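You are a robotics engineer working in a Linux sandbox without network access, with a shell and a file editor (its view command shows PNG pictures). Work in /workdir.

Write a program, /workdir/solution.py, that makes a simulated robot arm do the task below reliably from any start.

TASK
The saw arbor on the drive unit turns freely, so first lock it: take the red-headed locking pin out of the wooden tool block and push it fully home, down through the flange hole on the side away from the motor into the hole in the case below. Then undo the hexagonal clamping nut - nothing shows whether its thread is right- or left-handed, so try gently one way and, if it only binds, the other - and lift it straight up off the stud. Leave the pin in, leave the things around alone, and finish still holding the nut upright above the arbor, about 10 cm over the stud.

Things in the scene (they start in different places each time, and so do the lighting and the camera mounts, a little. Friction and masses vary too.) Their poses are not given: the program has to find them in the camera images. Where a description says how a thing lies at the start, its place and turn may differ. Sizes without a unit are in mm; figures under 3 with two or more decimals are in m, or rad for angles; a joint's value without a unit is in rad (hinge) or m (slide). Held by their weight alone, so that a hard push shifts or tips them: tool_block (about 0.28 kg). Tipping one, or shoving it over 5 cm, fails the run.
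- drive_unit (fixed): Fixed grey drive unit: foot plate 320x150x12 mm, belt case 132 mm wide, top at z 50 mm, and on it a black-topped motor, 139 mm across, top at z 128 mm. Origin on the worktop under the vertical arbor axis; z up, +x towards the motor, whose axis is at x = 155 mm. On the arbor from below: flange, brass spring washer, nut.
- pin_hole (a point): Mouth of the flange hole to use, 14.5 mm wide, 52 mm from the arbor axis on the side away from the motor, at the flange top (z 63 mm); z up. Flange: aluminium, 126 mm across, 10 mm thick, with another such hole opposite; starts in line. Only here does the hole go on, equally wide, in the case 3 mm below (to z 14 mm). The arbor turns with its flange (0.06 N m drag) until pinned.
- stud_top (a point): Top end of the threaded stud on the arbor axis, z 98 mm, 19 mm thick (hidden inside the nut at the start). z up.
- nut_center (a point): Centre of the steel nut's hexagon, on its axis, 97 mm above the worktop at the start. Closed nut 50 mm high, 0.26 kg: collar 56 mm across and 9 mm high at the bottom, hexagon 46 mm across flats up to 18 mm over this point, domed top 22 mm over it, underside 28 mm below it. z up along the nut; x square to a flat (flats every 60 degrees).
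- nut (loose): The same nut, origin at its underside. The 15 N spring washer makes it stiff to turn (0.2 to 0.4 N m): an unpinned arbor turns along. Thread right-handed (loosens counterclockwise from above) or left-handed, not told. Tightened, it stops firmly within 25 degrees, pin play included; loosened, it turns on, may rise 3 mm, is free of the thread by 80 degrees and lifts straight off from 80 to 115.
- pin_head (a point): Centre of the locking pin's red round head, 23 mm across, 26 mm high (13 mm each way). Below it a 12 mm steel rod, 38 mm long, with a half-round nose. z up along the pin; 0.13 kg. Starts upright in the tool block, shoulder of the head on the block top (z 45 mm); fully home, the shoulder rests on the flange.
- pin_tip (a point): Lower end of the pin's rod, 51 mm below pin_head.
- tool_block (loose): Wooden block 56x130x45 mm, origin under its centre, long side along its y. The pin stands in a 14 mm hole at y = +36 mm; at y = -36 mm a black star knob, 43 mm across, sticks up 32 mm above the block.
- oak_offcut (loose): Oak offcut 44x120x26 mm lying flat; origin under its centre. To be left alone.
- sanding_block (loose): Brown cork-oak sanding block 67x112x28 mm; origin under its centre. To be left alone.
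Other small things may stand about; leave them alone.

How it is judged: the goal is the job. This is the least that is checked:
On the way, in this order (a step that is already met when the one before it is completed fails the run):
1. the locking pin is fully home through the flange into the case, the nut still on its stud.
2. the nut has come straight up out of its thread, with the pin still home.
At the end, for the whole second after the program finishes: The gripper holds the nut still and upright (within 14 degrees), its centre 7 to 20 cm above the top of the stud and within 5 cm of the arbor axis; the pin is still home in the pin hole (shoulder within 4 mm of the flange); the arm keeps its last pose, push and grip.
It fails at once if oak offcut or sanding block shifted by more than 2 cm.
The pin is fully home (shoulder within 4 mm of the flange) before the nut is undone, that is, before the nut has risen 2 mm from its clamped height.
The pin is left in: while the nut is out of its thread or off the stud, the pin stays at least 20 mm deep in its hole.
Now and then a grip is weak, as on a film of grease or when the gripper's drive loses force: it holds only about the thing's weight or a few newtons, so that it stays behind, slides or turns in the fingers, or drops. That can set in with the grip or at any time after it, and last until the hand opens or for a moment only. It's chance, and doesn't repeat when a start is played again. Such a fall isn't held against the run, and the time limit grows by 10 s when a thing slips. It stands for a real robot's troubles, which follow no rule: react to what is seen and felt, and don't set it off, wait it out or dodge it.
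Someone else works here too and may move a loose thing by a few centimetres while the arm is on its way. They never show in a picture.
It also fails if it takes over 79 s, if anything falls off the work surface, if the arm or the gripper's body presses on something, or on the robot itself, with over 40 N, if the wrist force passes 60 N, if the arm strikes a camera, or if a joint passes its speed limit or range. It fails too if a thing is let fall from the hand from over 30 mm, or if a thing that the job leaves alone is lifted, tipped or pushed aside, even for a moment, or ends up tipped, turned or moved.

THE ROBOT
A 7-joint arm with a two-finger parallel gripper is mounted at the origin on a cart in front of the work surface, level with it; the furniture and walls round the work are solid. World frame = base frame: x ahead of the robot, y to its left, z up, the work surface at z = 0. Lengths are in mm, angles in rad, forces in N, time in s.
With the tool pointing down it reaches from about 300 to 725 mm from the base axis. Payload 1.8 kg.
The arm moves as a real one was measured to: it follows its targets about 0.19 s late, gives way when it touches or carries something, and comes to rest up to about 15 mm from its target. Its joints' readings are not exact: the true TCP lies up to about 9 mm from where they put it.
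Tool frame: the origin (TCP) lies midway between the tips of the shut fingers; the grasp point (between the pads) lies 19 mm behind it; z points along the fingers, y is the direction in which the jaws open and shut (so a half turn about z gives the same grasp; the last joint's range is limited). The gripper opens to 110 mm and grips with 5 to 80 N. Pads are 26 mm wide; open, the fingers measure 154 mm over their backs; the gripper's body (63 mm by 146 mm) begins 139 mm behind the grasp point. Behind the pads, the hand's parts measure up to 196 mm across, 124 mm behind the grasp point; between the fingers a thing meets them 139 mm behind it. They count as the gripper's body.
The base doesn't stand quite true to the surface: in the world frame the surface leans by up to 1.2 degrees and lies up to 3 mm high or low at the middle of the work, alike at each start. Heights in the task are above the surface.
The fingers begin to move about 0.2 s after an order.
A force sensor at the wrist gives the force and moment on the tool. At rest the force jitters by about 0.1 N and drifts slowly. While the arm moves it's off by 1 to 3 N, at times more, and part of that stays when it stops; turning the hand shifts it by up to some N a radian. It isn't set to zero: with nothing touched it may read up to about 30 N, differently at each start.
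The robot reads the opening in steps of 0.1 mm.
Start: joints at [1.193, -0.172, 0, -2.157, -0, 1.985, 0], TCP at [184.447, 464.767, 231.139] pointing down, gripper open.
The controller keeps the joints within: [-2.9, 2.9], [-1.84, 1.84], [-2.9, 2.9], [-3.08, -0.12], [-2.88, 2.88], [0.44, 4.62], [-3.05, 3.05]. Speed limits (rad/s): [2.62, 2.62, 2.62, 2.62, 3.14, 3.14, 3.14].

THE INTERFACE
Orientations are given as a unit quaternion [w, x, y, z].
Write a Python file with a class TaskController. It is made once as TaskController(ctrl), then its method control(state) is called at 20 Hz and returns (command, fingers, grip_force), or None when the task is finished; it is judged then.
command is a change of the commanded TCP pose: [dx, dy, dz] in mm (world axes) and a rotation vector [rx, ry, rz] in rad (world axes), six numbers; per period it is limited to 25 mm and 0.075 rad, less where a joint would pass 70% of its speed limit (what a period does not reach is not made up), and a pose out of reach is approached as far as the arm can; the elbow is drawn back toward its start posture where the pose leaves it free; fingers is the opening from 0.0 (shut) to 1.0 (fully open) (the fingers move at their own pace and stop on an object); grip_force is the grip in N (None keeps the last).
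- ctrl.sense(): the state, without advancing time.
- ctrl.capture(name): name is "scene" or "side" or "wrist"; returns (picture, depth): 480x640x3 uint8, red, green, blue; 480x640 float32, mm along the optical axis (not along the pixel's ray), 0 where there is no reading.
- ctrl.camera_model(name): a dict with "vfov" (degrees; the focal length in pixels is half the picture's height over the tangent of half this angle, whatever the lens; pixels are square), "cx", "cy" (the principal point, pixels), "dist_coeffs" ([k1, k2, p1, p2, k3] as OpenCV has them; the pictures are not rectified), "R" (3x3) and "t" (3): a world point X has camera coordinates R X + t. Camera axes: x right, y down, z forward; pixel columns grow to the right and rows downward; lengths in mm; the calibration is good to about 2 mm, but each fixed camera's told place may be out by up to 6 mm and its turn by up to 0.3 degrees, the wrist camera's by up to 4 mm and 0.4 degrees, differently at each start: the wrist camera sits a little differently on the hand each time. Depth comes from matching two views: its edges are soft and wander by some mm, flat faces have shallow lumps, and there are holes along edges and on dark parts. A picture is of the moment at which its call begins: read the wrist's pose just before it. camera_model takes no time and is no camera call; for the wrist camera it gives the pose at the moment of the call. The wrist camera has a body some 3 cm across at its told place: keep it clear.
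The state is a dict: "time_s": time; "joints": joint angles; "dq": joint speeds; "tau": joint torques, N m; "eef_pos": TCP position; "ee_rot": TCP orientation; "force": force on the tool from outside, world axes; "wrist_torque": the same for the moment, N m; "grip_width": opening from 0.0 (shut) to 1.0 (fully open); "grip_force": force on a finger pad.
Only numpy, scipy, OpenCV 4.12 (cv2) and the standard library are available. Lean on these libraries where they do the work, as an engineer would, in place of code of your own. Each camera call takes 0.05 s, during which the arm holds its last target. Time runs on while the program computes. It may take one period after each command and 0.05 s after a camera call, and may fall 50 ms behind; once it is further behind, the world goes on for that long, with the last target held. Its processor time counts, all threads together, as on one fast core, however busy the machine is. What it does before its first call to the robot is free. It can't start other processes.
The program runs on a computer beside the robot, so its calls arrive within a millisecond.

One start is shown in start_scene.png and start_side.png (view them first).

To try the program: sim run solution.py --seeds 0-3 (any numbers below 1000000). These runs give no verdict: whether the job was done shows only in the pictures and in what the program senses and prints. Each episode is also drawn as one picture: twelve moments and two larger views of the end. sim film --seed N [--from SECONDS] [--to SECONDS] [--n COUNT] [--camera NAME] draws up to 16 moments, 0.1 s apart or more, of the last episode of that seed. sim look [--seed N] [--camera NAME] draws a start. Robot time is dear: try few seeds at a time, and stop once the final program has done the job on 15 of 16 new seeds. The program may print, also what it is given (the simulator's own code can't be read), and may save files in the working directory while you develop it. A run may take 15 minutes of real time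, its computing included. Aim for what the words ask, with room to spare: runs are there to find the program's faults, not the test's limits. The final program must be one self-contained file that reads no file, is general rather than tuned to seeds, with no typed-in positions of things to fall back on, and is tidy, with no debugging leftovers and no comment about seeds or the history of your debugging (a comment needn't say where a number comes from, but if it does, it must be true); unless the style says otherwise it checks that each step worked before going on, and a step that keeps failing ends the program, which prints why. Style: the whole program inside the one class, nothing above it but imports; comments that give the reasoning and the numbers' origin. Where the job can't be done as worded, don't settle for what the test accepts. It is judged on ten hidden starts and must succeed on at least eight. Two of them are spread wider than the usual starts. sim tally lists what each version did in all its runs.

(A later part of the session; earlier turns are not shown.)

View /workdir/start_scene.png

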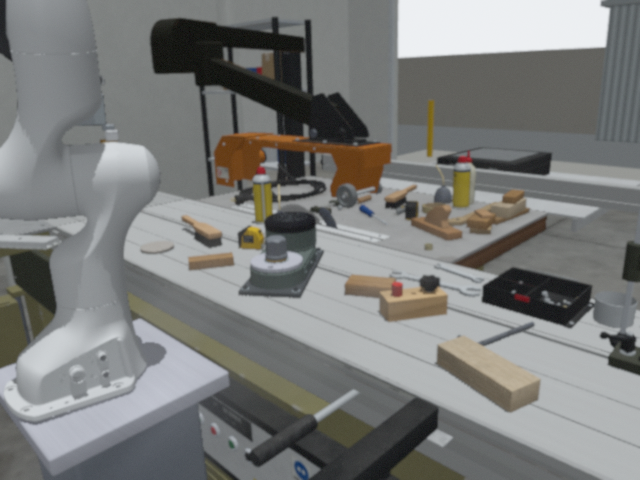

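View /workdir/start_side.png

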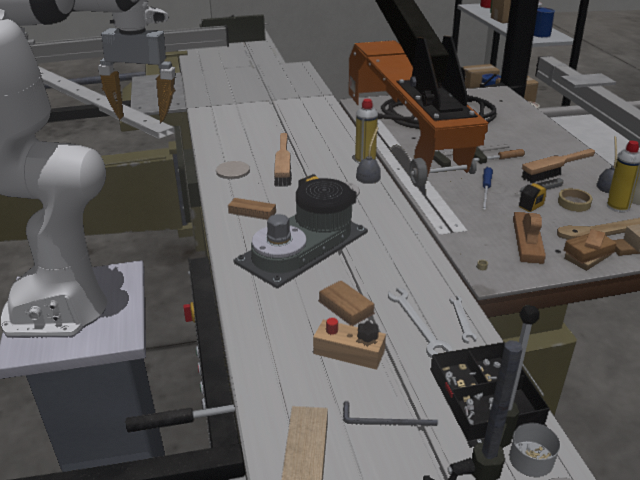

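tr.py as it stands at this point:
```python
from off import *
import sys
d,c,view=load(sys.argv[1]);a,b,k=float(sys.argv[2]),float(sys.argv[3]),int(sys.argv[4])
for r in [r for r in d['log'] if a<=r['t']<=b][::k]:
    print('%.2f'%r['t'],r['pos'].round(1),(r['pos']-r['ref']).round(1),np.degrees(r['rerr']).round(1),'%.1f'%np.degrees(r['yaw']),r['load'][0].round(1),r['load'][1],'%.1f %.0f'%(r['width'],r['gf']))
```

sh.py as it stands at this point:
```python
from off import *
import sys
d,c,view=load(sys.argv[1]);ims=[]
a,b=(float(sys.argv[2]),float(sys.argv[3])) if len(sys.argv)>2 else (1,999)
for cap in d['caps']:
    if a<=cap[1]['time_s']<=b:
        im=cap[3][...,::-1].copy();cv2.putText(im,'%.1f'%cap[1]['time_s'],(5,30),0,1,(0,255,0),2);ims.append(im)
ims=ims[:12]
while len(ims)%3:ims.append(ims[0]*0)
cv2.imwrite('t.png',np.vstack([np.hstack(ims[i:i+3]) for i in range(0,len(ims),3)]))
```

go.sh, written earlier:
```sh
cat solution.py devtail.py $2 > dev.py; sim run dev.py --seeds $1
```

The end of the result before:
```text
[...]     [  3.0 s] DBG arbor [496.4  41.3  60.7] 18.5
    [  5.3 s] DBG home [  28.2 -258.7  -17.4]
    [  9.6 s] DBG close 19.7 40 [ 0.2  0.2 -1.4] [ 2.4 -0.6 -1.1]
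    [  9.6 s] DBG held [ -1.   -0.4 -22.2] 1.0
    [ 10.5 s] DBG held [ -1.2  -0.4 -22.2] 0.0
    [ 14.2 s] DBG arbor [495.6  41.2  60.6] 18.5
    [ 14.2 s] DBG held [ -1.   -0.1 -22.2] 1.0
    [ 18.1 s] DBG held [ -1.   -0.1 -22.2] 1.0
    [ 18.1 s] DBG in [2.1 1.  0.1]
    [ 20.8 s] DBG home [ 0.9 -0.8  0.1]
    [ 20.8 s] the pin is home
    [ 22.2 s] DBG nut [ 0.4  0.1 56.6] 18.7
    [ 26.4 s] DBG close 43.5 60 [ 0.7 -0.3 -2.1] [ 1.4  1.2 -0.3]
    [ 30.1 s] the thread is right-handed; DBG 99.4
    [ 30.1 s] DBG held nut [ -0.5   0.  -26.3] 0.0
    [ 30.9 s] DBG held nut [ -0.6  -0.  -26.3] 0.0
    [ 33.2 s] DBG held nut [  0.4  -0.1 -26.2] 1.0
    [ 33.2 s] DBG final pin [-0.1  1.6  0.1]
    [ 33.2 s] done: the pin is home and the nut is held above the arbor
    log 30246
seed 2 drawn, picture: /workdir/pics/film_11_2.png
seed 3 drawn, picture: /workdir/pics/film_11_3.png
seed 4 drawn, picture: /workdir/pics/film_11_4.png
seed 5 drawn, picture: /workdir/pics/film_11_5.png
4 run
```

```bash
cd /workdir; python3 tr.py 54999 8.6 11 2;  python3 tr.py 54999 14 18.5 3; python3 tr.py 54999 23.5 28 3; bash go.sh 6-13 > o.txt; grep -v "DBG \(arbor\|home\|unit\|final\|nut\)" o.txt
```

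```text
8.60 [ 428.3 -153.9   49.3] [-0.6  0.4 -3.8] [ 0.1  0.2 -0.2] 9.8 [-0.6  0.5  1.5] [ 0.15  0.19 -0.01] 46.0 1
8.70 [ 428.3 -153.9   49.3] [-0.6  0.4 -3.7] [ 0.1  0.2 -0.1] 9.9 [-0.6  0.7  1.1] [ 0.15  0.2  -0.  ] 46.0 1
8.80 [ 428.4 -154.    49.5] [-0.5  0.3 -3.5] [ 0.1  0.2 -0. ] 10.0 [-0.1  0.4  0.4] [0.07 0.06 0.  ] 46.0 0
8.90 [ 428.6 -154.3   49.8] [-0.2 -0.  -3.2] [ 0.   0.2 -0. ] 10.0 [ 0.   0.2 -0. ] [ 0.   -0.02  0.  ] 46.0 0
9.05 [ 429.  -154.8   50.7] [ 0.2 -0.5 -2.3] [-0.  0.  0.] 10.0 [-0.5  0.1 -0. ] [-0. -0. -0.] 46.0 0
9.15 [ 429.5 -155.    51.6] [ 0.6 -0.7 -1.5] [-0.  -0.1  0. ] 10.0 [-0.   0.2  0.1] [ 0. -0.  0.] 46.0 0
9.25 [ 429.9 -155.    52.3] [ 1.1 -0.7 -0.8] [-0.1 -0.1  0. ] 10.0 [-0. -0. -0.] [ 0.    0.01 -0.  ] 37.0 0
9.35 [ 430.3 -154.8   52.7] [ 1.4 -0.5 -0.3] [-0.1 -0.2  0. ] 10.0 [-0.5 -0.1 -1.1] [-0.01  0.03  0.  ] 19.7 40
9.50 [ 430.3 -154.7   52.7] [ 0.   0.  -3.8] [-0.1 -0.2  0. ] 10.0 [-0.1 -0.1 -1.3] [0.01 0.   0.  ] 19.7 40
9.60 [ 430.4 -154.7   52.7] [ 0.   0.  -7.3] [-0.1 -0.2  0. ] 10.0 [-0.2 -0.  -1.6] [ 0.01  0.01 -0.01] 19.7 40
9.70 [ 430.7 -154.9   53.1] [  0.3  -0.2 -10.4] [-0.1 -0.2  0. ] 10.0 [-0.3  0.  -1.5] [0.01 0.03 0.  ] 19.7 40
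9.80 [ 431.8 -154.9   54.5] [  1.5  -0.2 -12.5] [-0.1 -0.4  0. ] 10.0 [-0.7  0.  -1.8] [0.12 0.28 0.01] 19.7 40
9.90 [ 432.8 -155.1   57.3] [  2.5  -0.4 -13.2] [-0.2 -0.6  0. ] 10.0 [-1.3  0.  -2. ] [0.1  0.2  0.01] 19.7 40
10.00 [ 433.  -155.3   61.6] [  2.6  -0.5 -12.4] [-0.1 -0.5  0. ] 10.0 [-0.9 -0.1 -1.8] [0.08 0.23 0.01] 19.7 40
10.10 [ 433.2 -155.4   66.8] [  2.8  -0.7 -10.7] [-0.1 -0.4 -0. ] 10.0 [-0.7  0.7 -1.9] [ 0.21  0.16 -0.01] 18.8 22
10.20 [ 434.  -155.5   72.4] [ 3.7 -0.8 -8.6] [-0.1 -0.3  0. ] 10.0 [-0.2  1.1 -1.4] [0.21 0.11 0.  ] 17.4 40
10.30 [ 434.6 -155.4   77.6] [ 4.3 -0.7 -6.9] [-0.  -0.3  0. ] 10.0 [-0.5  0.2 -1.7] [ 0.05  0.15 -0.01] 17.4 40
10.40 [ 434.7 -155.5   81.9] [ 4.4 -0.8 -5.3] [-0.  -0.2  0. ] 10.0 [-0.6  0.6 -1.5] [ 0.1   0.13 -0.  ] 17.4 40
10.55 [ 434.9 -155.6   86.3] [ 4.6 -0.9 -5.9] [-0.  -0.2 -0. ] 10.0 [-0.5  0.2 -1.4] [0.07 0.12 0.  ] 17.4 40
10.65 [ 434.9 -155.7   88.1] [ 4.6 -1.  -9.1] [-0.  -0.2 -0. ] 10.0 [-0.5 -0.2 -1.9] [-0.02  0.05 -0.  ] 17.4 40
10.75 [ 435.1 -155.9   90.8] [  4.8  -1.2 -11.3] [ 0.  -0.1 -0. ] 10.0 [-0.2 -0.2 -2.3] [-0.    0.01  0.  ] 17.4 40
10.85 [ 435.5 -156.    95. ] [  5.1  -1.3 -11. ] [ 0.  -0.1 -0. ] 10.0 [-0.2  0.3 -2. ] [-0.01  0.02 -0.01] 17.4 40
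10.95 [ 436.  -156.1  100.1] [  5.6  -1.4 -27. ] [ 0. -0. -0.] 10.0 [ 0.4  0.  -1.4] [-0.02 -0.03  0.  ] 17.4 40
14.00 [431.6  15.8 148.6] [-12.2 -15.2   3.3] [ 0.  -0.2 -0.1] 9.9 [-0.4 -0.3 -1. ] [-0.08  0.02  0.  ] 17.4 40
14.15 [435.9  24.3 146.3] [-8.5 -7.5  4. ] [ 0.1 -0.3 -0.1] 9.9 [0.2 0.1 0.3] [ 0.04 -0.02  0.  ] 17.4 40
14.30 [440.9  31.9 143.6] [-3.6  0.1  5.5] [ 0.1 -0.2  0. ] 10.0 [-0.1  0.2  0. ] [ 0.09 -0.06 -0.  ] 17.4 40
14.45 [444.3  34.5 139.5] [-0.1  2.6  5.6] [ 0. -0.  0.] 10.0 [ 0.4 -0.4  0.7] [ 0.07 -0.08 -0.01] 17.4 40
14.60 [445.9  33.8 134.6] [1.4 2.  5. ] [-0.1  0.1  0. ] 10.0 [-0.  -0.4  0.3] [ 0.04 -0.06 -0.  ] 17.4 40
14.75 [446.9  32.4 131.2] [2.4 0.6 5.7] [-0.1  0.2 -0. ] 10.0 [ 0.2 -0.4  0.2] [ 0.03 -0.07 -0.  ] 17.4 40
14.90 [448.2  31.6 128.7] [ 3.7 -0.2  7.4] [-0.   0.2 -0.1] 9.9 [ 0.4 -0.2  0.2] [ 0.02 -0.08  0.01] 17.4 40
15.05 [448.1  31.7 124.8] [ 3.7 -0.1  7.7] [ 0.   0.1 -0. ] 10.0 [ 0.3 -0.6  0.3] [ 0.03 -0.08 -0.  ] 17.4 40
15.20 [446.2  32.1 119.3] [1.8 0.2 6.4] [-0.  0.  0.] 10.0 [ 0.3 -0.4  0.3] [ 0.03 -0.05 -0.  ] 17.4 40
15.35 [444.4  32.1 114. ] [-0.1  0.3  5.3] [-0.   0.1  0. ] 10.0 [ 0.1 -0.7  0.2] [ 0.04 -0.03 -0.  ] 17.4 40
15.50 [443.8  31.9 109.8] [-0.6  0.   5.1] [-0.  0.  0.] 10.0 [-0.1 -0.1  0.3] [ 0.03 -0.04  0.  ] 17.4 40
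15.65 [445.8  31.9 107.5] [1.4 0.  7. ] [ 0.  -0.3 -0. ] 10.0 [ 0.7 -0.   0.9] [ 0.07 -0.25  0.01] 17.4 40
15.80 [446.8  31.9 103.8] [2.3 0.1 7.6] [ 0.  -0.4 -0. ] 10.0 [0.6 0.1 0.7] [ 0.09 -0.32 -0.  ] 17.4 40
15.95 [446.8  32.1  98.6] [2.4 0.3 6.5] [ 0.  -0.2 -0. ] 10.0 [ 0.9 -0.2 -0. ] [ 0.11 -0.34 -0.  ] 17.4 40
16.10 [447.   32.1  93.2] [2.5 0.3 5.4] [ 0.  -0.1 -0. ] 10.0 [ 0.6 -0.2  0.3] [ 0.1  -0.35  0.  ] 17.4 40
16.25 [447.1  32.3  88.6] [2.6 0.5 4.9] [ 0.  0. -0.] 10.0 [ 0.3 -0.1  0.3] [ 0.13 -0.33 -0.  ] 17.4 40
16.40 [447.2  32.4  84.6] [2.7 0.6 5.2] [ 0.   0.1 -0. ] 10.0 [0.8 0.1 0.7] [ 0.15 -0.31 -0.  ] 17.4 40
16.55 [447.2  32.5  80.9] [2.7 0.7 5.6] [ 0.  0. -0.] 10.0 [ 0.7 -0.2  0.5] [ 0.19 -0.31 -0.  ] 17.4 40
16.70 [447.1  32.7  76.9] [2.7 0.9 5.9] [ 0. -0. -0.] 10.0 [1.1 0.1 0.6] [ 0.21 -0.31  0.  ] 17.4 40
16.85 [447.1  32.8  72.7] [2.7 1.  4.7] [ 0. -0. -0.] 10.0 [0.6 0.3 0.6] [ 0.24 -0.3  -0.  ] 17.4 40
17.00 [447.1  32.8  72.2] [0.1 0.  0.1] [-0. -0. -0.] 10.0 [-1.6  0.1  7.1] [ 0.13  0.41 -0.01] 17.4 40
17.15 [447.3  32.8  72.5] [0.3 0.1 0.4] [ 0.  -0.1 -0. ] 10.0 [-0.2  0.1  2.7] [ 0.14  0.01 -0.01] 17.4 40
17.30 [447.3  32.8  72.5] [ 0. -0.  0.] [ 0.  -0.1 -0. ] 10.0 [-0.2  0.1  2.6] [ 0.11  0.01 -0.  ] 17.4 40
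17.45 [447.3  32.9  72.5] [0. 0. 0.] [ 0.  -0.1 -0. ] 10.0 [-0.2  0.1  2.1] [ 0.1  -0.01 -0.01] 17.4 40
17.65 [447.3  32.8  72.5] [0. 0. 0.] [ 0.  -0.1  0. ] 10.0 [-0.2  0.   1.9] [ 0.08 -0.03  0.  ] 17.4 40
17.80 [447.4  32.9  72.6] [0.  0.  0.1] [ 0.  -0.1  0. ] 10.0 [0.2 0.  0.9] [ 0.1  -0.13 -0.  ] 17.4 40
17.95 [447.4  32.9  72.6] [0.  0.  0.1] [ 0.  -0.1  0. ] 10.0 [ 0.2 -0.   0.9] [ 0.1  -0.15 -0.  ] 17.4 40
18.10 [447.4  32.9  72.6] [0.  0.  0.1] [ 0.  -0.1  0. ] 10.0 [-0.1 -0.2  1.5] [ 0.04 -0.04 -0.01] 26.5 0
18.25 [447.4  32.6  72.7] [ 0.1 -0.2  0.1] [-0.  -0.1  0. ] 10.0 [ 0.  -0.3  1.4] [ 0.04 -0.05 -0.  ] 38.8 0
18.40 [447.4  32.5  72.7] [ 0.1 -0.4 -3.2] [-0.  -0.1  0. ] 10.0 [ 0.1 -0.3  1.6] [ 0.05 -0.04  0.  ] 39.3 0
23.50 [502.   42.4 141.5] [ 6.6 -0.7  4. ] [-0.  -0.4 -0.3] -18.7 [0. 0. 0.] [0. 0. 0.] 68.0 0
23.65 [500.2  42.3 139.9] [ 4.8 -0.9  9.2] [-0.  -0.2 -0.1] -18.5 [ 0.2 -0.2 -0.1] [ 0.01 -0.04  0.  ] 68.0 0
23.80 [495.6  42.3 135.9] [ 0.2 -0.9 11.9] [-0.   0.3 -0. ] -18.4 [ 0.4 -0.5  0.6] [-0.   -0.05  0.  ] 68.0 0
23.95 [490.6  42.4 130.6] [-4.8 -0.7 13.3] [-0.1  0.7  0. ] -18.3 [ 0.1 -0.4 -0.1] [ 0.01 -0.01 -0.  ] 68.0 0
24.10 [489.9  42.8 124.4] [-5.5 -0.4 13.9] [-0.   0.4  0.1] -18.3 [ 0.5 -0.1  0.1] [ 0.01 -0.03 -0.  ] 68.0 0
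24.25 [490.5  43.  116.7] [-4.9 -0.2 13. ] [0.  0.1 0.1] -18.2 [ 0.3 -0.1 -0.3] [-0. -0. -0.] 68.0 0
24.40 [491.5  43.2 108.3] [-3.9  0.1 11.3] [0.1 0.  0.1] -18.2 [ 0.2 -0.2 -0.2] [-0.   -0.01  0.01] 68.0 0
24.55 [493.   43.5 100. ] [-2.4  0.3  4.3] [0.2 0.1 0.1] -18.2 [ 0.2 -0.  -0.3] [-0.01 -0.03  0.01] 68.0 0
24.70 [493.9  43.7  93.8] [-1.5  0.5 -2. ] [0.2 0.2 0.1] -18.2 [ 0.4  0.3 -0.3] [-0.   -0.03  0.01] 68.0 0
24.85 [494.1  43.7  92. ] [-1.3  0.6 -3.8] [0.2 0.2 0.1] -18.2 [ 0.2  0.  -0.2] [-0.01 -0.01  0.  ] 68.0 0
25.00 [494.5  43.8  92. ] [-0.9  0.7 -3.7] [0.2 0.2 0.1] -18.2 [-0.1 -0.   0.1] [-0.01 -0.02  0.  ] 68.0 0
25.15 [494.7  43.9  92.2] [-0.7  0.8 -3.6] [0.2 0.1 0.1] -18.2 [-0.1 -0.1 -0.1] [ 0.   -0.01 -0.01] 68.0 0
25.30 [495.6  44.   92.9] [ 0.2  0.9 -2.9] [0.2 0.  0.1] -18.2 [0. 0. 0.] [0. 0. 0.] 68.0 0
25.45 [496.8  44.1  94. ] [ 1.4  1.  -1.8] [ 0.2 -0.1  0.1] -18.2 [-0.   0.1  0.2] [ 0.01 -0.01  0.  ] 68.0 0
25.60 [497.4  44.1  95. ] [ 2.   1.  -0.8] [ 0.3 -0.2  0.1] -18.2 [-0.  -0.7 -1.1] [-0.28  0.05  0.  ] 43.1 63
25.75 [497.5  44.1  95. ] [ 2.1  1.  -0.7] [ 0.3 -0.2 -1.6] -18.2 [ 0.2 -0.2 -1.3] [-0.04 -0.01 -0.01] 42.8 59
25.90 [497.4  44.2  95. ] [ 2.   1.1 -0.7] [ 0.3 -0.2 -4.1] -18.1 [ 0.3 -1.3 -1.1] [-0.42 -0.   -0.07] 42.8 59
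26.05 [497.5  44.3  95. ] [ 2.1  1.2 -0.7] [ 0.2 -0.2 -5.3] -16.8 [ 0.3 -1.1 -1.3] [-0.4  -0.06 -0.09] 42.8 59
26.20 [497.4  44.4  95. ] [ 2.   1.3 -0.7] [ 0.2 -0.2 -5.6] -14.5 [ 0.7 -1.3 -2.6] [-0.36 -0.26 -0.11] 42.8 59
26.35 [497.4  44.5  95. ] [ 2.   1.4 -0.7] [ 0.1 -0.2 -5.8] -12.1 [ 1.4 -0.8 -4.5] [-0.3  -0.56 -0.15] 42.8 59
26.50 [497.3  44.8  94.8] [ 1.9  1.6 -0.9] [ 0.1 -0.2 -5.8] -9.6 [ 1.  -1.1 -3.3] [-0.3  -0.5  -0.16] 42.8 59
26.65 [497.3  44.6  94.8] [ 1.9  1.5 -1. ] [ 0.1 -0.2 -5.9] -7.1 [ 2.5 -1.3 -3.9] [-0.29 -0.86 -0.2 ] 42.8 59
26.80 [497.4  44.5  94.7] [ 2.   1.3 -1. ] [ 0.1 -0.2 -6.1] -4.7 [ 2.8 -1.1 -3.6] [-0.25 -0.91 -0.37] 42.8 59
26.95 [497.5  44.5  94.7] [ 2.1  1.3 -1.1] [ 0.1 -0.2 -6.5] -2.5 [ 1.6 -1.1 -2.7] [-0.23 -0.62 -0.6 ] 42.8 59
27.10 [497.5  44.5  94.6] [ 2.1  1.4 -1.1] [ 0.  -0.2  2.4] -0.5 [ 1.3 -0.8 -2.4] [-0.18 -0.49 -0.89] 42.8 60
27.25 [497.5  44.5  94.6] [ 2.1  1.4 -1.1] [ 0.  -0.2  4.1] -1.3 [ 1.3 -0.6 -1.9] [-0.09 -0.4  -0.38] 42.8 59
27.40 [497.6  44.5  94.6] [ 2.2  1.4 -1.1] [ 0.  -0.2  4. ] -4.0 [ 0.8 -0.6 -2.2] [-0.09 -0.3  -0.14] 42.8 59
27.55 [497.7  44.5  94.7] [ 2.3  1.4 -1.1] [ 0.  -0.2  4.3] -6.3 [ 0.6 -0.8 -1.2] [-0.15 -0.2  -0.01] 42.8 59
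27.70 [497.7  44.6  94.7] [ 2.3  1.4 -1. ] [ 0.  -0.2  4.4] -8.7 [-0.2 -0.6 -0.7] [-0.15  0.04  0.03] 42.8 59
27.85 [497.7  44.8  94.8] [ 2.3  1.7 -0.9] [ 0.  -0.2  4.5] -11.2 [ 0.3 -1.  -0.9] [-0.09 -0.03  0.02] 42.8 59
28.00 [497.7  45.1  94.9] [ 2.3  2.  -0.8] [ 0.  -0.2  4.6] -13.8 [ 0.  -0.5 -1. ] [-0.08 -0.06  0.04] 42.8 59
seed 6: ran (33.4 s, 0.05 s of it while the program computed)
  peaks (forces smoothed over 0.04 s; joint_speed as a share of its limit): {'wrist_N': 7.3, 'joint_speed': 0.31}
  printed:
    [  9.1 s] DBG close 19.7 40 [ 0.1 -0.2 -1.5] [ 1.4 -0.2 -0.5]
    [  9.1 s] DBG held [ -0.2  -0.5 -21.6] 0.0
    [ 10.1 s] DBG held [ -0.1  -0.5 -21.6] 1.0
    [ 13.3 s] DBG held [ -0.3  -0.6 -21.7] 1.0
    [ 16.9 s] DBG held [ -0.5  -0.5 -21.6] 0.0
    [ 16.9 s] DBG in [1.1 1.5 0.1]
    [ 19.6 s] the pin is home
    [ 25.2 s] DBG close 43.5 60 [ 1.   0.4 -1.9] [ 1.3  1.3 -0.3]
    [ 28.9 s] the thread is right-handed; DBG 99.2
    [ 28.9 s] DBG held nut [  0.3  -0.1 -26.4] 1.0
    [ 29.7 s] DBG held nut [  0.4  -0.1 -26.4] 1.0
    [ 32.0 s] DBG held nut [  0.5  -0.  -26.4] 1.0
    [ 32.0 s] done: the pin is home and the nut is held above the arbor
    log 41230
seed 7: ran (37.26 s, 0.06 s of it while the program computed)
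  peaks (forces smoothed over 0.04 s; joint_speed as a share of its limit): {'wrist_N': 6.04, 'joint_speed': 0.33}
  printed:
    [ 10.2 s] DBG close 19.6 40 [ 0.2  0.3 -0. ] [0.7 0.  0.4]
    [ 10.2 s] DBG held [ -0.1  -0.3 -20.6] 0.0
    [ 11.2 s] DBG held [ -0.   -0.4 -20.6] 1.0
    [ 14.5 s] DBG held [ -0.2  -0.3 -20.7] 1.0
    [ 18.4 s] DBG held [ -0.4  -0.3 -20.6] 1.0
    [ 18.4 s] DBG in [ 1.4  1.4 -0.1]
    [ 21.6 s] the pin is home
    [ 26.8 s] DBG close 43.5 60 [-1.  -0.2  0.9] [1.6 0.6 0.7]
    [ 28.1 s] the nut binds at 17 degrees
    [ 32.8 s] the thread is left-handed; DBG -98.9
    [ 32.8 s] DBG held nut [  0.   -0.  -25.4] 1.0
    [ 33.6 s] DBG held nut [ -0.   -0.  -25.3] 1.0
    [ 35.9 s] DBG held nut [ -0.   -0.  -25.4] 1.0
    [ 35.9 s] done: the pin is home and the nut is held above the arbor
    log 39622
seed 8: ran (35.05 s)
  peaks (forces smoothed over 0.04 s; joint_speed as a share of its limit): {'wrist_N': 6.98, 'joint_speed': 0.36}
  printed:
    [ 10.2 s] DBG close 19.7 40 [-0.1  0.  -1.5] [ 1.  -0.2 -1.3]
    [ 10.2 s] DBG held [  0.6  -0.4 -22.4] 0.0
    [ 11.2 s] DBG held [  0.7  -0.3 -22.4] 0.0
    [ 14.7 s] DBG held [  0.4  -0.4 -22.6] 1.0
    [ 18.6 s] DBG held [  0.4  -0.4 -22.6] 1.0
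    [ 18.6 s] DBG in [2.5 1.6 0.8]
    [ 21.4 s] the pin is home
    [ 26.9 s] DBG close 43.5 60 [-1.7 -0.4  0.9] [ 1.8  1.6 -0.1]
    [ 30.6 s] the thread is right-handed; DBG 99.5
    [ 30.6 s] DBG held nut [ -0.   -0.1 -27.1] 0.0
    [ 31.4 s] DBG held nut [  0.8  -0.1 -24.8] 0.0
    [ 33.7 s] DBG held nut [  0.7  -0.1 -24.8] 0.0
    [ 33.7 s] done: the pin is home and the nut is held above the arbor
    log 60099
seed 9: ran (35.1 s)
  peaks (forces smoothed over 0.04 s; joint_speed as a share of its limit): {'wrist_N': 5.86, 'joint_speed': 0.37}
  printed:
    [ 10.8 s] DBG close 19.7 40 [-0.1  0.2 -1.2] [ 1.4 -0.1 -0.6]
    [ 10.8 s] DBG held [  0.1  -0.4 -21.9] 1.0
    [ 11.7 s] DBG held [ -0.2  -0.5 -21.9] 0.0
    [ 15.0 s] DBG held [ -0.1  -0.4 -21.8] 2.0
    [ 18.6 s] DBG held [ -0.3  -0.5 -21.9] 1.0
    [ 18.6 s] DBG in [1.7 0.4 0. ]
    [ 21.5 s] the pin is home
    [ 27.1 s] DBG close 43.5 59 [-1.1  0.2  1.6] [1.5 0.1 0.8]
    [ 30.7 s] the thread is right-handed; DBG 99.5
    [ 30.7 s] DBG held nut [  1.1  -0.2 -25.3] 1.0
    [ 31.5 s] DBG held nut [  1.   -0.  -25.3] 1.0
    [ 33.8 s] DBG held nut [  0.2  -0.  -25.3] 0.0
    [ 33.8 s] done: the pin is home and the nut is held above the arbor
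    log 49768
seed 10: ran (37.0 s)
  peaks (forces smoothed over 0.04 s; joint_speed as a share of its limit): {'wrist_N': 7.09, 'joint_speed': 0.36}
  printed:
    [  9.8 s] DBG close 19.6 40 [0.1 0.2 0.1] [0.1 0.  0.4]
    [  9.8 s] DBG held [  0.6  -0.5 -20.6] 1.0
    [ 10.8 s] DBG held [  0.1  -0.7 -20.6] 1.0
    [ 14.2 s] DBG held [  0.1  -0.7 -20.6] 1.0
    [ 18.1 s] DBG held [  0.2  -0.4 -20.6] 0.0
    [ 18.1 s] DBG in [ 1.7  0.9 -0.1]
    [ 20.8 s] the pin is home
    [ 26.4 s] DBG close 43.5 59 [-0.7 -0.6 -1.5] [ 1.6  1.  -0.3]
    [ 27.9 s] the nut binds at 18 degrees
    [ 32.5 s] the thread is left-handed; DBG -99.7
    [ 32.5 s] DBG held nut [  1.1  -0.  -26.5] 1.0
    [ 33.4 s] DBG held nut [  0.4  -0.  -26.5] 0.0
    [ 35.6 s] DBG held nut [  0.4   0.  -26.5] 0.0
    [ 35.6 s] done: the pin is home and the nut is held above the arbor
    log 34669
seed 11: ran (36.0 s)
  peaks (forces smoothed over 0.04 s; joint_speed as a share of its limit): {'wrist_N': 6.43, 'joint_speed': 0.31}
  printed:
    [ 10.7 s] DBG close 19.7 40 [ 0.1  0.  -1.3] [ 1.3 -0.7 -0.1]
    [ 10.7 s] DBG held [  0.2  -0.  -21.2] 1.0
    [ 11.7 s] DBG held [  0.2   0.  -21.2] 1.0
    [ 15.5 s] DBG held [  0.   -0.  -21.1] 1.0
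    [ 19.4 s] DBG held [ -0.3  -0.2 -21.2] 1.0
    [ 19.4 s] DBG in [2.3 0.7 1.1]
    [ 22.6 s] the pin is home
    [ 27.9 s] DBG close 43.5 60 [-1.8 -0.   0.8] [1.9 0.2 0.6]
    [ 31.6 s] the thread is right-handed; DBG 99.5
    [ 31.6 s] DBG held nut [  0.1  -0.1 -25.4] 1.0
    [ 32.4 s] DBG held nut [ -0.   -0.1 -25.4] 1.0
    [ 34.6 s] DBG held nut [  0.6  -0.1 -25.4] 2.0
    [ 34.6 s] done: the pin is home and the nut is held above the arbor
    log 37444
seed 12: ran (37.0 s)
  peaks (forces smoothed over 0.04 s; joint_speed as a share of its limit): {'wrist_N': 5.92, 'joint_speed': 0.34}
  printed:
    [ 10.4 s] DBG close 19.7 40 [ 0.3  0.1 -1.1] [ 2.1 -0.3 -0.6]
    [ 10.4 s] DBG held [ -0.5  -0.4 -21.7] 1.0
    [ 11.3 s] DBG held [ -0.4  -0.4 -21.7] 2.0
    [ 14.8 s] DBG held [ -0.4  -0.3 -21.7] 2.0
    [ 18.4 s] DBG held [ -0.7  -0.5 -21.7] 2.0
    [ 18.4 s] DBG in [3.1 0.9 0. ]
    [ 21.4 s] the pin is home
    [ 26.8 s] DBG close 43.5 60 [-1.3 -0.6  1.1] [1.5 0.6 0.7]
    [ 27.9 s] the nut binds at 16 degrees
    [ 32.6 s] the thread is left-handed; DBG -98.9
    [ 32.6 s] DBG held nut [ -0.2  -0.  -25.6] 0.0
    [ 33.4 s] DBG held nut [  0.6  -0.1 -25.6] 1.0
    [ 35.6 s] DBG held nut [  0.3  -0.  -25.6] 1.0
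    [ 35.6 s] done: the pin is home and the nut is held above the arbor
    log 49497
seed 13: ran (78.55 s)
  peaks (forces smoothed over 0.04 s; joint_speed as a share of its limit): {'wrist_N': 6.11, 'joint_speed': 0.39}
  printed:
    [ 10.1 s] DBG close 19.7 40 [ 0.1 -0.  -1.4] [ 1.4 -0.3 -0.5]
    [ 10.1 s] DBG held [  0.1  -0.5 -21.7] 2.0
    [ 11.1 s] DBG held [  0.1  -0.4 -21.8] 1.0
    [ 14.6 s] DBG held [  0.3  -0.3 -21.8] 2.0
    [ 18.4 s] DBG held [ -0.2  -0.4 -21.8] 1.0
    [ 18.4 s] DBG in [1.8 1.3 0.1]
    [ 21.4 s] the pin is home
    [ 26.8 s] DBG close 43.5 59 [-1.7 -0.4  1.4] [1.2 0.8 0.7]
    [ 28.1 s] the nut binds at 17 degrees
    [ 31.9 s] the nut binds at -71 degrees
    [ 31.9 s] taking the nut off: the nut binds both ways
    [ 40.2 s] DBG close 43.5 59 [-0.7 -0.2  1.3] [1.3 1.3 0.6]
    [ 47.0 s] the nut binds at 30 degrees
    [ 47.5 s] the nut binds at 23 degrees
    [ 47.5 s] taking the nut off: the nut binds both ways
    [ 55.9 s] DBG close 42.7 59 [ 0.1  0.4 -0.1] [1.4 1.2 0.2]
    [ 56.5 s] the nut binds at 20 degrees
    [ 60.5 s] the nut binds at -67 degrees
    [ 60.5 s] taking the nut off: the nut binds both ways
    [ 68.8 s] DBG close 42.7 59 [-2.2 -0.2  0.8] [1.5 0.5 0.5]
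    [ 75.3 s] the nut binds at 28 degrees
    [ 75.8 s] the nut binds at 22 degrees
    [ 75.8 s] taking the nut off: the nut binds both ways
    [ 77.2 s] giving up: taking the nut off failed 4 times
    log 52839
seed 6 drawn, picture: /workdir/pics/film_19_6.png
seed 7 drawn, picture: /workdir/pics/film_19_7.png
seed 8 drawn, picture: /workdir/pics/film_19_8.png
seed 9 drawn, picture: /workdir/pics/film_19_9.png
seed 10 drawn, picture: /workdir/pics/film_19_10.png
seed 11 drawn, picture: /workdir/pics/film_19_11.png
seed 12 drawn, picture: /workdir/pics/film_19_12.png
seed 13 drawn, picture: /workdir/pics/film_19_13.png
8 run
```

```bash
cd /workdir; grep -A28 "seed 13: ran" o.txt | grep nut; python3 tr.py 52839 26.6 33 2;python3 tr.py 52839 40 48 4; python3 sh.py 52839 18 60
```

View /workdir/t.png

```text
    [ 22.5 s] DBG nut [-0.2  0.2 56.5] 16.8
    [ 28.1 s] the nut binds at 17 degrees
    [ 31.9 s] the nut binds at -71 degrees
    [ 31.9 s] taking the nut off: the nut binds both ways
    [ 36.0 s] DBG nut [ 0.9 -0.9 59.7] -1.6
    [ 47.0 s] the nut binds at 30 degrees
    [ 47.5 s] the nut binds at 23 degrees
    [ 47.5 s] taking the nut off: the nut binds both ways
    [ 51.6 s] DBG nut [ 0.6  1.  56.1] -29.5
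    [ 56.5 s] the nut binds at 20 degrees
    [ 60.5 s] the nut binds at -67 degrees
26.60 [590.5 150.9  92.8] [1.2 0.9 0.9] [ 0.2 -0.4  0. ] -13.1 [ 0.   0.4 -0.3] [-0.01  0.02 -0.01] 58.9 0
26.70 [590.5 150.9  92.6] [1.3 0.9 0.7] [ 0.2 -0.4  0. ] -13.1 [-1.9 -0.1  1.4] [-0.04  0.69 -0.02] 43.5 59
26.80 [590.5 150.8  92.6] [1.2 0.8 0.7] [ 0.2 -0.4 -1.7] -13.1 [-1.4 -0.3  1.6] [-0.25  0.54 -0.01] 43.5 59
26.90 [590.5 150.8  92.6] [1.2 0.8 0.6] [ 0.2 -0.4 -3.3] -13.0 [-1.1 -0.1  1.4] [-0.19  0.42 -0.08] 43.5 59
27.00 [590.5 150.8  92.6] [1.2 0.8 0.6] [ 0.2 -0.4 -4.2] -12.2 [-1.3  0.2  1. ] [-0.08  0.41 -0.09] 43.5 59
27.10 [590.5 150.8  92.5] [1.2 0.8 0.6] [ 0.2 -0.3 -4.6] -10.9 [-1.1  0.3  1.4] [-0.02  0.41 -0.09] 43.5 59
27.20 [590.5 150.8  92.5] [1.2 0.8 0.6] [ 0.2 -0.2 -4.8] -9.4 [-1.3  0.3  1.2] [ 0.01  0.41 -0.12] 43.5 59
27.30 [590.5 151.   92.4] [1.2 1.  0.5] [ 0.1 -0.1 -4.9] -7.8 [-1.1 -0.1  0.8] [-0.12  0.39 -0.12] 43.5 59
27.40 [590.5 151.1  92.3] [1.2 1.1 0.4] [ 0.1 -0.  -5. ] -6.1 [-1.4  0.1  1.2] [-0.2   0.39 -0.13] 43.5 59
27.50 [590.6 151.2  92.2] [1.3 1.2 0.3] [ 0.1  0.  -5. ] -4.5 [-1.2 -0.2  1.2] [-0.23  0.38 -0.13] 43.5 59
27.60 [590.7 151.3  92.3] [1.4 1.3 0.3] [ 0.1 -0.  -5. ] -2.7 [-1.2 -0.7  0.9] [-0.26  0.34 -0.13] 43.5 59
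27.70 [590.7 151.4  92.2] [1.4 1.4 0.3] [ 0.  -0.  -5.1] -1.1 [-1.3 -0.7  0.9] [-0.29  0.35 -0.23] 43.5 59
27.80 [590.8 151.4  92.2] [1.5 1.4 0.3] [ 0.  -0.  -5.3] 0.5 [-1.3 -0.5  1.2] [-0.28  0.36 -0.36] 43.5 59
27.90 [590.7 151.4  92.2] [1.5 1.4 0.2] [ 0.  -0.  -5.6] 1.9 [-1.5 -0.1  1.1] [-0.27  0.33 -0.5 ] 43.5 59
28.00 [590.8 151.4  92.1] [1.5 1.4 0.2] [ 0.   0.  -5.9] 3.3 [-1.7 -0.4  1.2] [-0.26  0.36 -0.69] 43.5 60
28.10 [590.8 151.4  92.1] [1.5 1.4 0.2] [0.1 0.  2.4] 4.6 [-1.3 -0.4  0.6] [-0.27  0.37 -0.9 ] 43.5 60
28.20 [590.8 151.3  92.1] [1.5 1.3 0.2] [0.1 0.  4.3] 4.8 [-1.9 -0.2  1. ] [-0.09  0.44 -0.57] 43.5 60
28.30 [590.8 151.3  92.1] [1.5 1.3 0.2] [0.1 0.  4.4] 3.2 [-1.6 -0.2  1.1] [-0.08  0.43 -0.31] 43.5 60
28.40 [590.8 151.3  92.1] [1.5 1.3 0.2] [0.1 0.  4.6] 1.6 [-1.8  0.1  1.1] [-0.07  0.43 -0.16] 43.5 60
28.50 [590.8 151.3  92.2] [1.5 1.3 0.2] [0.1 0.  4.8] 0.2 [-1.5  0.3  1. ] [-0.12  0.42 -0.07] 43.5 60
28.60 [590.8 151.4  92.2] [1.5 1.4 0.3] [0.1 0.  5. ] -1.3 [-1.5  0.   1.4] [-0.05  0.44 -0.01] 43.5 60
28.70 [590.9 151.4  92.2] [1.6 1.4 0.3] [0.1 0.  5.2] -2.9 [-1.  -0.2  1. ] [0.01 0.35 0.02] 43.5 60
28.80 [591.  151.4  92.3] [1.7 1.4 0.4] [0.1 0.  5.3] -4.5 [-1.1  0.2  0.9] [0.02 0.33 0.02] 43.5 60
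28.90 [591.1 151.5  92.4] [1.8 1.5 0.4] [ 0.  -0.   5.3] -6.2 [-1.2  0.3  1.1] [0.06 0.33 0.02] 43.5 60
29.00 [591.2 151.6  92.5] [1.9 1.6 0.6] [-0.  -0.   5.3] -7.9 [-1.3  0.3  1.5] [0.05 0.44 0.01] 43.5 60
29.10 [591.3 151.7  92.6] [2.  1.7 0.7] [-0.1 -0.1  5.4] -9.6 [-0.9 -0.   0.8] [0.13 0.3  0.04] 43.5 60
29.20 [591.5 151.5  92.7] [2.2 1.5 0.7] [-0.1 -0.1  5.4] -11.3 [-1.5  0.8  1.3] [0.16 0.34 0.04] 43.5 60
29.30 [591.6 151.3  92.7] [2.3 1.3 0.8] [-0.1 -0.1  5.4] -13.0 [-1.2  0.3  0.8] [0.18 0.35 0.04] 43.5 60
29.40 [591.7 151.   92.7] [2.4 1.  0.8] [-0.2 -0.1  5.5] -14.7 [-1.2  0.6  0.9] [0.21 0.36 0.05] 43.5 60
29.50 [591.8 150.7  92.7] [2.5 0.7 0.8] [-0.2 -0.1  5.5] -16.3 [-1.2  0.5  1.1] [0.25 0.35 0.05] 43.5 60
29.60 [591.8 150.4  92.7] [2.6 0.4 0.8] [-0.3 -0.1  5.5] -18.0 [-1.4  0.9  0.9] [0.3  0.36 0.06] 43.5 60
29.70 [591.9 150.1  92.7] [2.6 0.1 0.8] [-0.3 -0.1  5.6] -19.7 [-1.2  0.7  1.4] [0.36 0.39 0.07] 43.5 60
29.80 [591.9 149.8  92.7] [ 2.6 -0.2  0.8] [-0.3 -0.1  5.6] -21.4 [-1.5  1.2  1.3] [0.41 0.4  0.08] 43.5 60
29.90 [591.8 149.6  92.8] [ 2.6 -0.4  0.8] [-0.3 -0.1  5.7] -23.0 [-1.2  1.3  1.4] [0.43 0.43 0.09] 43.5 60
30.00 [591.8 149.5  92.8] [ 2.5 -0.5  0.9] [-0.3 -0.   5.7] -24.7 [-1.5  1.1  1.8] [0.4  0.44 0.1 ] 43.5 60
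30.10 [591.8 149.3  92.8] [ 2.5 -0.7  0.9] [-0.2 -0.   5.7] -26.4 [-1.6  1.2  1.3] [0.44 0.45 0.1 ] 43.5 60
30.20 [591.8 149.3  92.9] [ 2.6 -0.7  1. ] [-0.2  0.   5.7] -28.2 [-1.5  1.   1.9] [0.42 0.48 0.13] 43.5 60
30.30 [591.8 149.3  93. ] [ 2.5 -0.7  1. ] [-0.1  0.   5.7] -29.9 [-1.5  1.   2.1] [0.41 0.53 0.14] 43.5 60
30.40 [591.7 149.4  93.1] [ 2.5 -0.6  1.1] [-0.1  0.1  5.7] -31.6 [-1.1  1.2  2.4] [0.4  0.57 0.14] 43.5 60
30.50 [591.7 149.4  93.2] [ 2.4 -0.6  1.2] [-0.1  0.1  5.7] -33.3 [-1.8  1.1  2.2] [0.36 0.59 0.16] 43.5 60
30.60 [591.7 149.3  93.2] [ 2.4 -0.7  1.3] [-0.   0.1  5.7] -35.0 [-1.5  1.   2.8] [0.37 0.62 0.17] 43.5 60
30.70 [591.7 149.4  93.2] [ 2.4 -0.6  1.3] [-0.   0.1  5.8] -36.7 [-1.9  0.8  3. ] [0.36 0.65 0.2 ] 43.5 60
30.80 [591.6 149.3  93.2] [ 2.3 -0.7  1.3] [-0.   0.1  5.8] -38.4 [-1.8  0.5  2.7] [0.35 0.68 0.21] 43.5 60
30.90 [591.6 149.3  93.3] [ 2.3 -0.7  1.3] [-0.   0.1  8.6] -40.2 [-2.1  0.8  2.9] [0.35 0.72 0.2 ] 43.5 60
31.00 [591.5 149.3  93.3] [ 2.2 -0.7  1.4] [-0.   0.1 11. ] -42.4 [-1.8  1.   3.5] [0.36 0.79 0.24] 43.5 60
31.10 [591.5 149.4  93.5] [ 2.2 -0.6  1.6] [ 0.   0.2 12. ] -45.9 [-1.9  1.1  3.9] [0.39 0.85 0.28] 43.5 60
31.20 [591.4 149.6  93.7] [ 2.2 -0.4  1.8] [ 0.   0.2 12.4] -50.1 [-1.8  0.7  3.1] [0.4  0.81 0.32] 43.5 60
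31.30 [591.5 149.9  93.9] [ 2.2 -0.1  2. ] [ 0.   0.1 12.6] -54.5 [-1.7  0.8  3.7] [0.43 0.81 0.35] 43.5 60
31.40 [591.7 150.2  94.2] [2.4 0.2 2.2] [ 0.   0.1 12.7] -59.0 [-2.2  1.2  3.6] [0.47 0.78 0.41] 43.5 60
31.50 [591.8 150.5  94.4] [2.5 0.5 2.5] [ 0.   0.1 12.7] -63.5 [-1.7  0.9  3.4] [0.42 0.77 0.46] 43.5 60
31.60 [591.8 150.3  94.4] [2.5 0.3 2.5] [ 0.   0.1 12.8] -68.1 [-1.7  0.4  3.3] [0.41 0.77 0.5 ] 43.5 60
31.70 [591.7 150.1  94.5] [2.5 0.1 2.6] [-0.   0.1 12.8] -72.7 [-1.5  0.4  3.8] [0.4  0.75 0.57] 43.5 60
31.80 [591.7 149.9  94.5] [ 2.4 -0.1  2.6] [-0.   0.1 12.8] -77.3 [-1.3  0.8  3.1] [0.4  0.73 0.62] 43.5 60
31.90 [591.6 149.7  94.6] [ 2.4 -0.3  2.7] [-0.   0.1 12.8] -81.9 [-2.2  0.2  3.2] [0.39 0.73 0.69] 43.5 60
32.00 [591.5 149.6  94.6] [-0.1 -0.   0. ] [-0.   0.2  8.2] -86.4 [-1.8  0.4  3.5] [0.37 0.75 0.76] 43.5 60
32.10 [591.4 149.7  94.7] [-0.2  0.1  0.1] [-0.1  0.2  4.4] -90.2 [-1.1 -0.4  2.7] [0.15 0.58 0.78] 43.5 60
32.20 [591.4 149.7  95. ] [-0.2  0.1  0.5] [-0.1  0.1  2.7] -91.9 [-0.9 -0.6  2.2] [0.15 0.58 0.81] 43.5 60
32.30 [591.4 149.7  95.1] [-0.2  0.1  0.5] [-0.1  0.1  2. ] -92.7 [-1.1 -0.4  2.3] [0.12 0.62 0.81] 43.5 60
32.40 [591.4 149.7  95.1] [-0.2  0.1  0.5] [-0.1  0.1  1.6] -93.0 [-1.1 -0.6  2.4] [0.11 0.64 0.82] 43.5 60
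32.50 [591.4 149.7  95.1] [-0.2  0.1  0.5] [-0.1  0.1  1.5] -93.1 [ 1.6 -0.4 -0.2] [ 0.18 -0.28  0.8 ] 52.6 0
32.60 [591.4 149.6  95.1] [-0.2  0.   0.5] [-0.1  0.1  1.4] -93.2 [ 1.5 -0.7 -0.3] [ 0.11 -0.27  0.8 ] 63.9 0
32.70 [591.5 149.5  95.1] [-0.1 -0.1  0.5] [-0.1  0.1  1.3] -93.3 [ 1.3 -0.3 -0.2] [ 0.13 -0.29  0.8 ] 65.3 0
32.80 [591.5 149.1  95.1] [-0.1 -0.5 -3.6] [-0.1  0.1  1.3] -93.3 [ 1.2 -0.7 -0.1] [ 0.12 -0.29  0.8 ] 65.4 0
32.90 [591.6 148.6  95.1] [  0.1  -1.  -13.8] [-0.1  0.1  1.1] -93.6 [ 1.5 -0.6  0.2] [ 0.11 -0.3   0.8 ] 65.4 0
33.00 [592.1 148.5  95.9] [  0.5  -1.1 -26.4] [-0.1  0.1  0.7] -94.0 [ 1.2 -1.  -1. ] [ 0.1  -0.24  0.81] 65.4 0
40.00 [591.8 149.7  95.6] [1.5 0.7 0.6] [ 0.1 -0.4 -0.1] 28.3 [ 0.  -0.2  0.4] [ 0.01  0.   -0.01] 68.0 0
40.20 [591.7 150.2  95.6] [1.4 1.2 0.6] [ 0.1 -0.4 -0. ] 28.3 [-0.9 -0.3  1.4] [-0.2  0.3 -0. ] 43.5 59
40.40 [591.7 150.2  95.6] [1.4 1.3 0.6] [ 0.1 -0.4 -3.4] 28.3 [-0.8 -0.   1.2] [ 0.06  0.31 -0.01] 43.9 27
40.60 [591.8 150.3  95.7] [1.4 1.3 0.6] [ 0.  -0.4 -5.1] 30.1 [-1.  -0.1  0.9] [ 0.08  0.37 -0.  ] 43.9 27
40.80 [591.8 150.3  95.7] [1.5 1.3 0.6] [ 0.  -0.4 -5.4] 33.3 [-1.   0.   0.5] [0.12 0.3  0.02] 43.9 27
41.00 [591.9 150.3  95.7] [1.6 1.4 0.7] [-0.  -0.2 -5.5] 36.6 [-0.8  0.1  0.9] [0.11 0.31 0.04] 43.9 27
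41.20 [592.  150.4  95.7] [1.6 1.5 0.7] [-0.1 -0.1 -5.5] 40.1 [-1.1 -0.4  0.9] [0.02 0.3  0.06] 43.9 27
41.40 [592.  150.6  95.7] [1.6 1.6 0.7] [-0.1 -0.  -5.4] 43.5 [-1.  -0.7  0.7] [-0.04  0.29  0.09] 43.9 27
41.60 [592.  150.8  95.5] [1.6 1.8 0.5] [-0.1 -0.  -5.5] 47.0 [-0.7 -0.6  0.5] [-0.03  0.18  0.09] 43.9 27
41.80 [592.  151.   95.2] [1.6 2.  0.1] [-0.1  0.  -5.5] 50.4 [-0.7 -0.6  0.5] [0.01 0.15 0.12] 43.9 27
42.00 [591.9 151.2  95. ] [ 1.5  2.2 -0.1] [-0.   0.  -5.5] 53.8 [-0.6 -0.2  0.2] [-0.01  0.09  0.15] 43.9 27
42.20 [591.8 151.3  94.8] [ 1.5  2.3 -0.3] [-0.   0.1 -5.5] 57.2 [-0.4 -0.1  0. ] [0.   0.05 0.18] 43.9 27
42.40 [591.8 151.3  94.7] [ 1.4  2.4 -0.4] [-0.   0.1 -5.5] 60.7 [-0.8 -0.6  0.2] [-0.03  0.05  0.23] 43.9 27
42.60 [591.7 151.3  94.5] [ 1.4  2.3 -0.5] [-0.   0.1 -5.5] 64.1 [-1.2 -1.  -0.1] [-0.06  0.16  0.25] 43.9 27
42.80 [591.7 151.3  94.3] [ 1.3  2.3 -0.7] [-0.   0.1 -5.6] 67.5 [-1.8 -0.5  0.1] [-0.1   0.28  0.28] 43.9 27
43.00 [591.6 151.3  94.1] [ 1.2  2.3 -0.9] [-0.   0.1 -5.6] 70.9 [-1.8 -1.1  0.3] [-0.14  0.38  0.33] 43.9 27
43.20 [591.6 151.2  94.1] [ 1.2  2.3 -1. ] [-0.   0.1 -5.6] 74.4 [-1.9 -0.9 -0. ] [-0.15  0.37  0.37] 43.9 27
43.40 [591.6 151.2  94. ] [ 1.2  2.3 -1. ] [-0.   0.1 -5.6] 77.8 [-1.7 -1.3 -0.7] [-0.13  0.33  0.42] 43.9 27
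43.60 [591.5 151.3  93.9] [ 1.1  2.4 -1.1] [-0.   0.1 -5.6] 81.2 [-1.6 -0.9 -0.4] [-0.12  0.3   0.45] 43.9 27
43.80 [591.4 151.5  93.8] [ 1.1  2.5 -1.2] [-0.   0.1 -5.6] 84.6 [-1.5 -1.1 -0.5] [-0.08  0.19  0.48] 43.9 27
44.00 [591.4 151.6  93.7] [ 1.   2.6 -1.4] [-0.   0.2 -5.6] 88.0 [-1.2 -1.3 -1.2] [-0.03  0.04  0.54] 43.9 27
44.20 [591.3 151.7  93.6] [ 0.9  2.8 -1.4] [-0.   0.2 -5.6] 91.5 [-0.6 -0.9 -0.9] [ 0.   -0.09  0.58] 43.9 27
44.40 [591.3 151.8  93.7] [ 0.9  2.8 -1.4] [-0.   0.2 -5.6] 94.9 [ 0.1 -0.9 -1.6] [ 0.08 -0.35  0.62] 43.9 27
44.60 [591.3 151.9  93.6] [ 0.9  3.  -1.4] [-0.   0.2 -5.7] 98.3 [ 1.  -1.  -1.8] [ 0.18 -0.62  0.65] 43.9 27
44.80 [591.2 152.3  93.7] [ 0.8  3.3 -1.4] [-0.   0.2 -5.7] 101.8 [ 0.5 -0.6 -1.7] [ 0.19 -0.57  0.7 ] 43.9 27
45.00 [591.1 152.7  93.7] [ 0.7  3.7 -1.4] [ 0.   0.2 -5.7] 105.2 [ 0.3 -0.5 -2.2] [ 0.19 -0.4   0.73] 43.8 27
45.20 [591.  152.9  93.7] [ 0.7  4.  -1.3] [-0.   0.2 -5.7] 108.6 [ 0.4 -0.8 -1.9] [ 0.19 -0.37  0.77] 43.8 27
45.40 [591.  153.   93.6] [ 0.6  4.  -1.4] [-0.   0.2 -5.7] 112.0 [ 0.2 -0.4 -1.8] [ 0.21 -0.32  0.82] 43.8 27
45.60 [590.9 153.1  93.6] [ 0.5  4.1 -1.5] [-0.   0.2 -5.7] 115.4 [ 0.6 -0.9 -1.5] [ 0.2  -0.42  0.84] 43.8 27
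45.80 [591.1 152.5  93.6] [ 0.7  3.6 -1.4] [-0.1  0.1 -5.8] 118.8 [ 0.6 -1.3 -0.6] [ 0.08 -0.37  0.83] 43.9 27
46.00 [591.5 151.7  93.6] [ 1.1  2.7 -1.4] [-0.1  0.1 -6. ] 122.1 [ 0.1 -1.9 -0.7] [ 0.   -0.34  0.79] 44.0 27
46.20 [592.1 150.6  93.8] [ 1.7  1.6 -1.3] [-0.1  0.  -6.1] 125.4 [ 0.5 -2.  -0.1] [-0.14 -0.38  0.79] 44.0 27
46.40 [592.3 150.3  93.7] [ 1.9  1.4 -1.4] [-0.1  0.  -6.5] 128.4 [ 0.2 -1.  -0.4] [ 0.   -0.36  0.49] 42.4 60
46.60 [592.3 150.3  93.6] [ 1.9  1.4 -1.4] [-0.1  0.  -7.3] 131.1 [ 0.3 -1.2 -0.6] [ 0.11 -0.31  0.16] 42.4 60
46.80 [592.3 150.3  93.6] [ 2.   1.4 -1.4] [ -0.1   0.  -11. ] 133.7 [ 0.3 -1.  -0.5] [ 0.23 -0.27 -0.21] 42.6 61
47.00 [592.4 150.4  93.6] [ 2.1  1.5 -1.4] [0.  0.  3.1] 138.1 [ 0.1 -0.8 -0.5] [ 0.32 -0.31 -1.09] 42.6 63
47.20 [592.4 150.6  93.6] [ 2.   1.6 -1.4] [0.  0.  5.8] 137.4 [-1.2 -0.2  0.3] [0.53 0.04 0.24] 42.4 60
47.40 [592.3 150.4  93.5] [ 2.   1.4 -1.5] [-0.   0.   3.8] 131.9 [-0.1 -0.5 -0.3] [ 0.32 -0.2   0.62] 42.4 60
47.60 [592.4 150.   93.5] [ 0.  -0.1  0. ] [-0.1 -0.   1.3] 128.5 [-1.1 -0.6  1.4] [0.28 0.22 0.82] 42.4 60
47.80 [592.4 150.   93.5] [ 0.1 -0.2  0.1] [-0.2 -0.   0.3] 127.5 [-1.5 -0.7  1.2] [0.4  0.21 0.86] 42.4 60
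48.00 [592.5 150.   93.6] [ 0.1 -0.2  0.1] [-0.2 -0.   0.2] 127.4 [-1.4 -0.3  1.2] [0.49 0.22 0.86] 42.4 60
```

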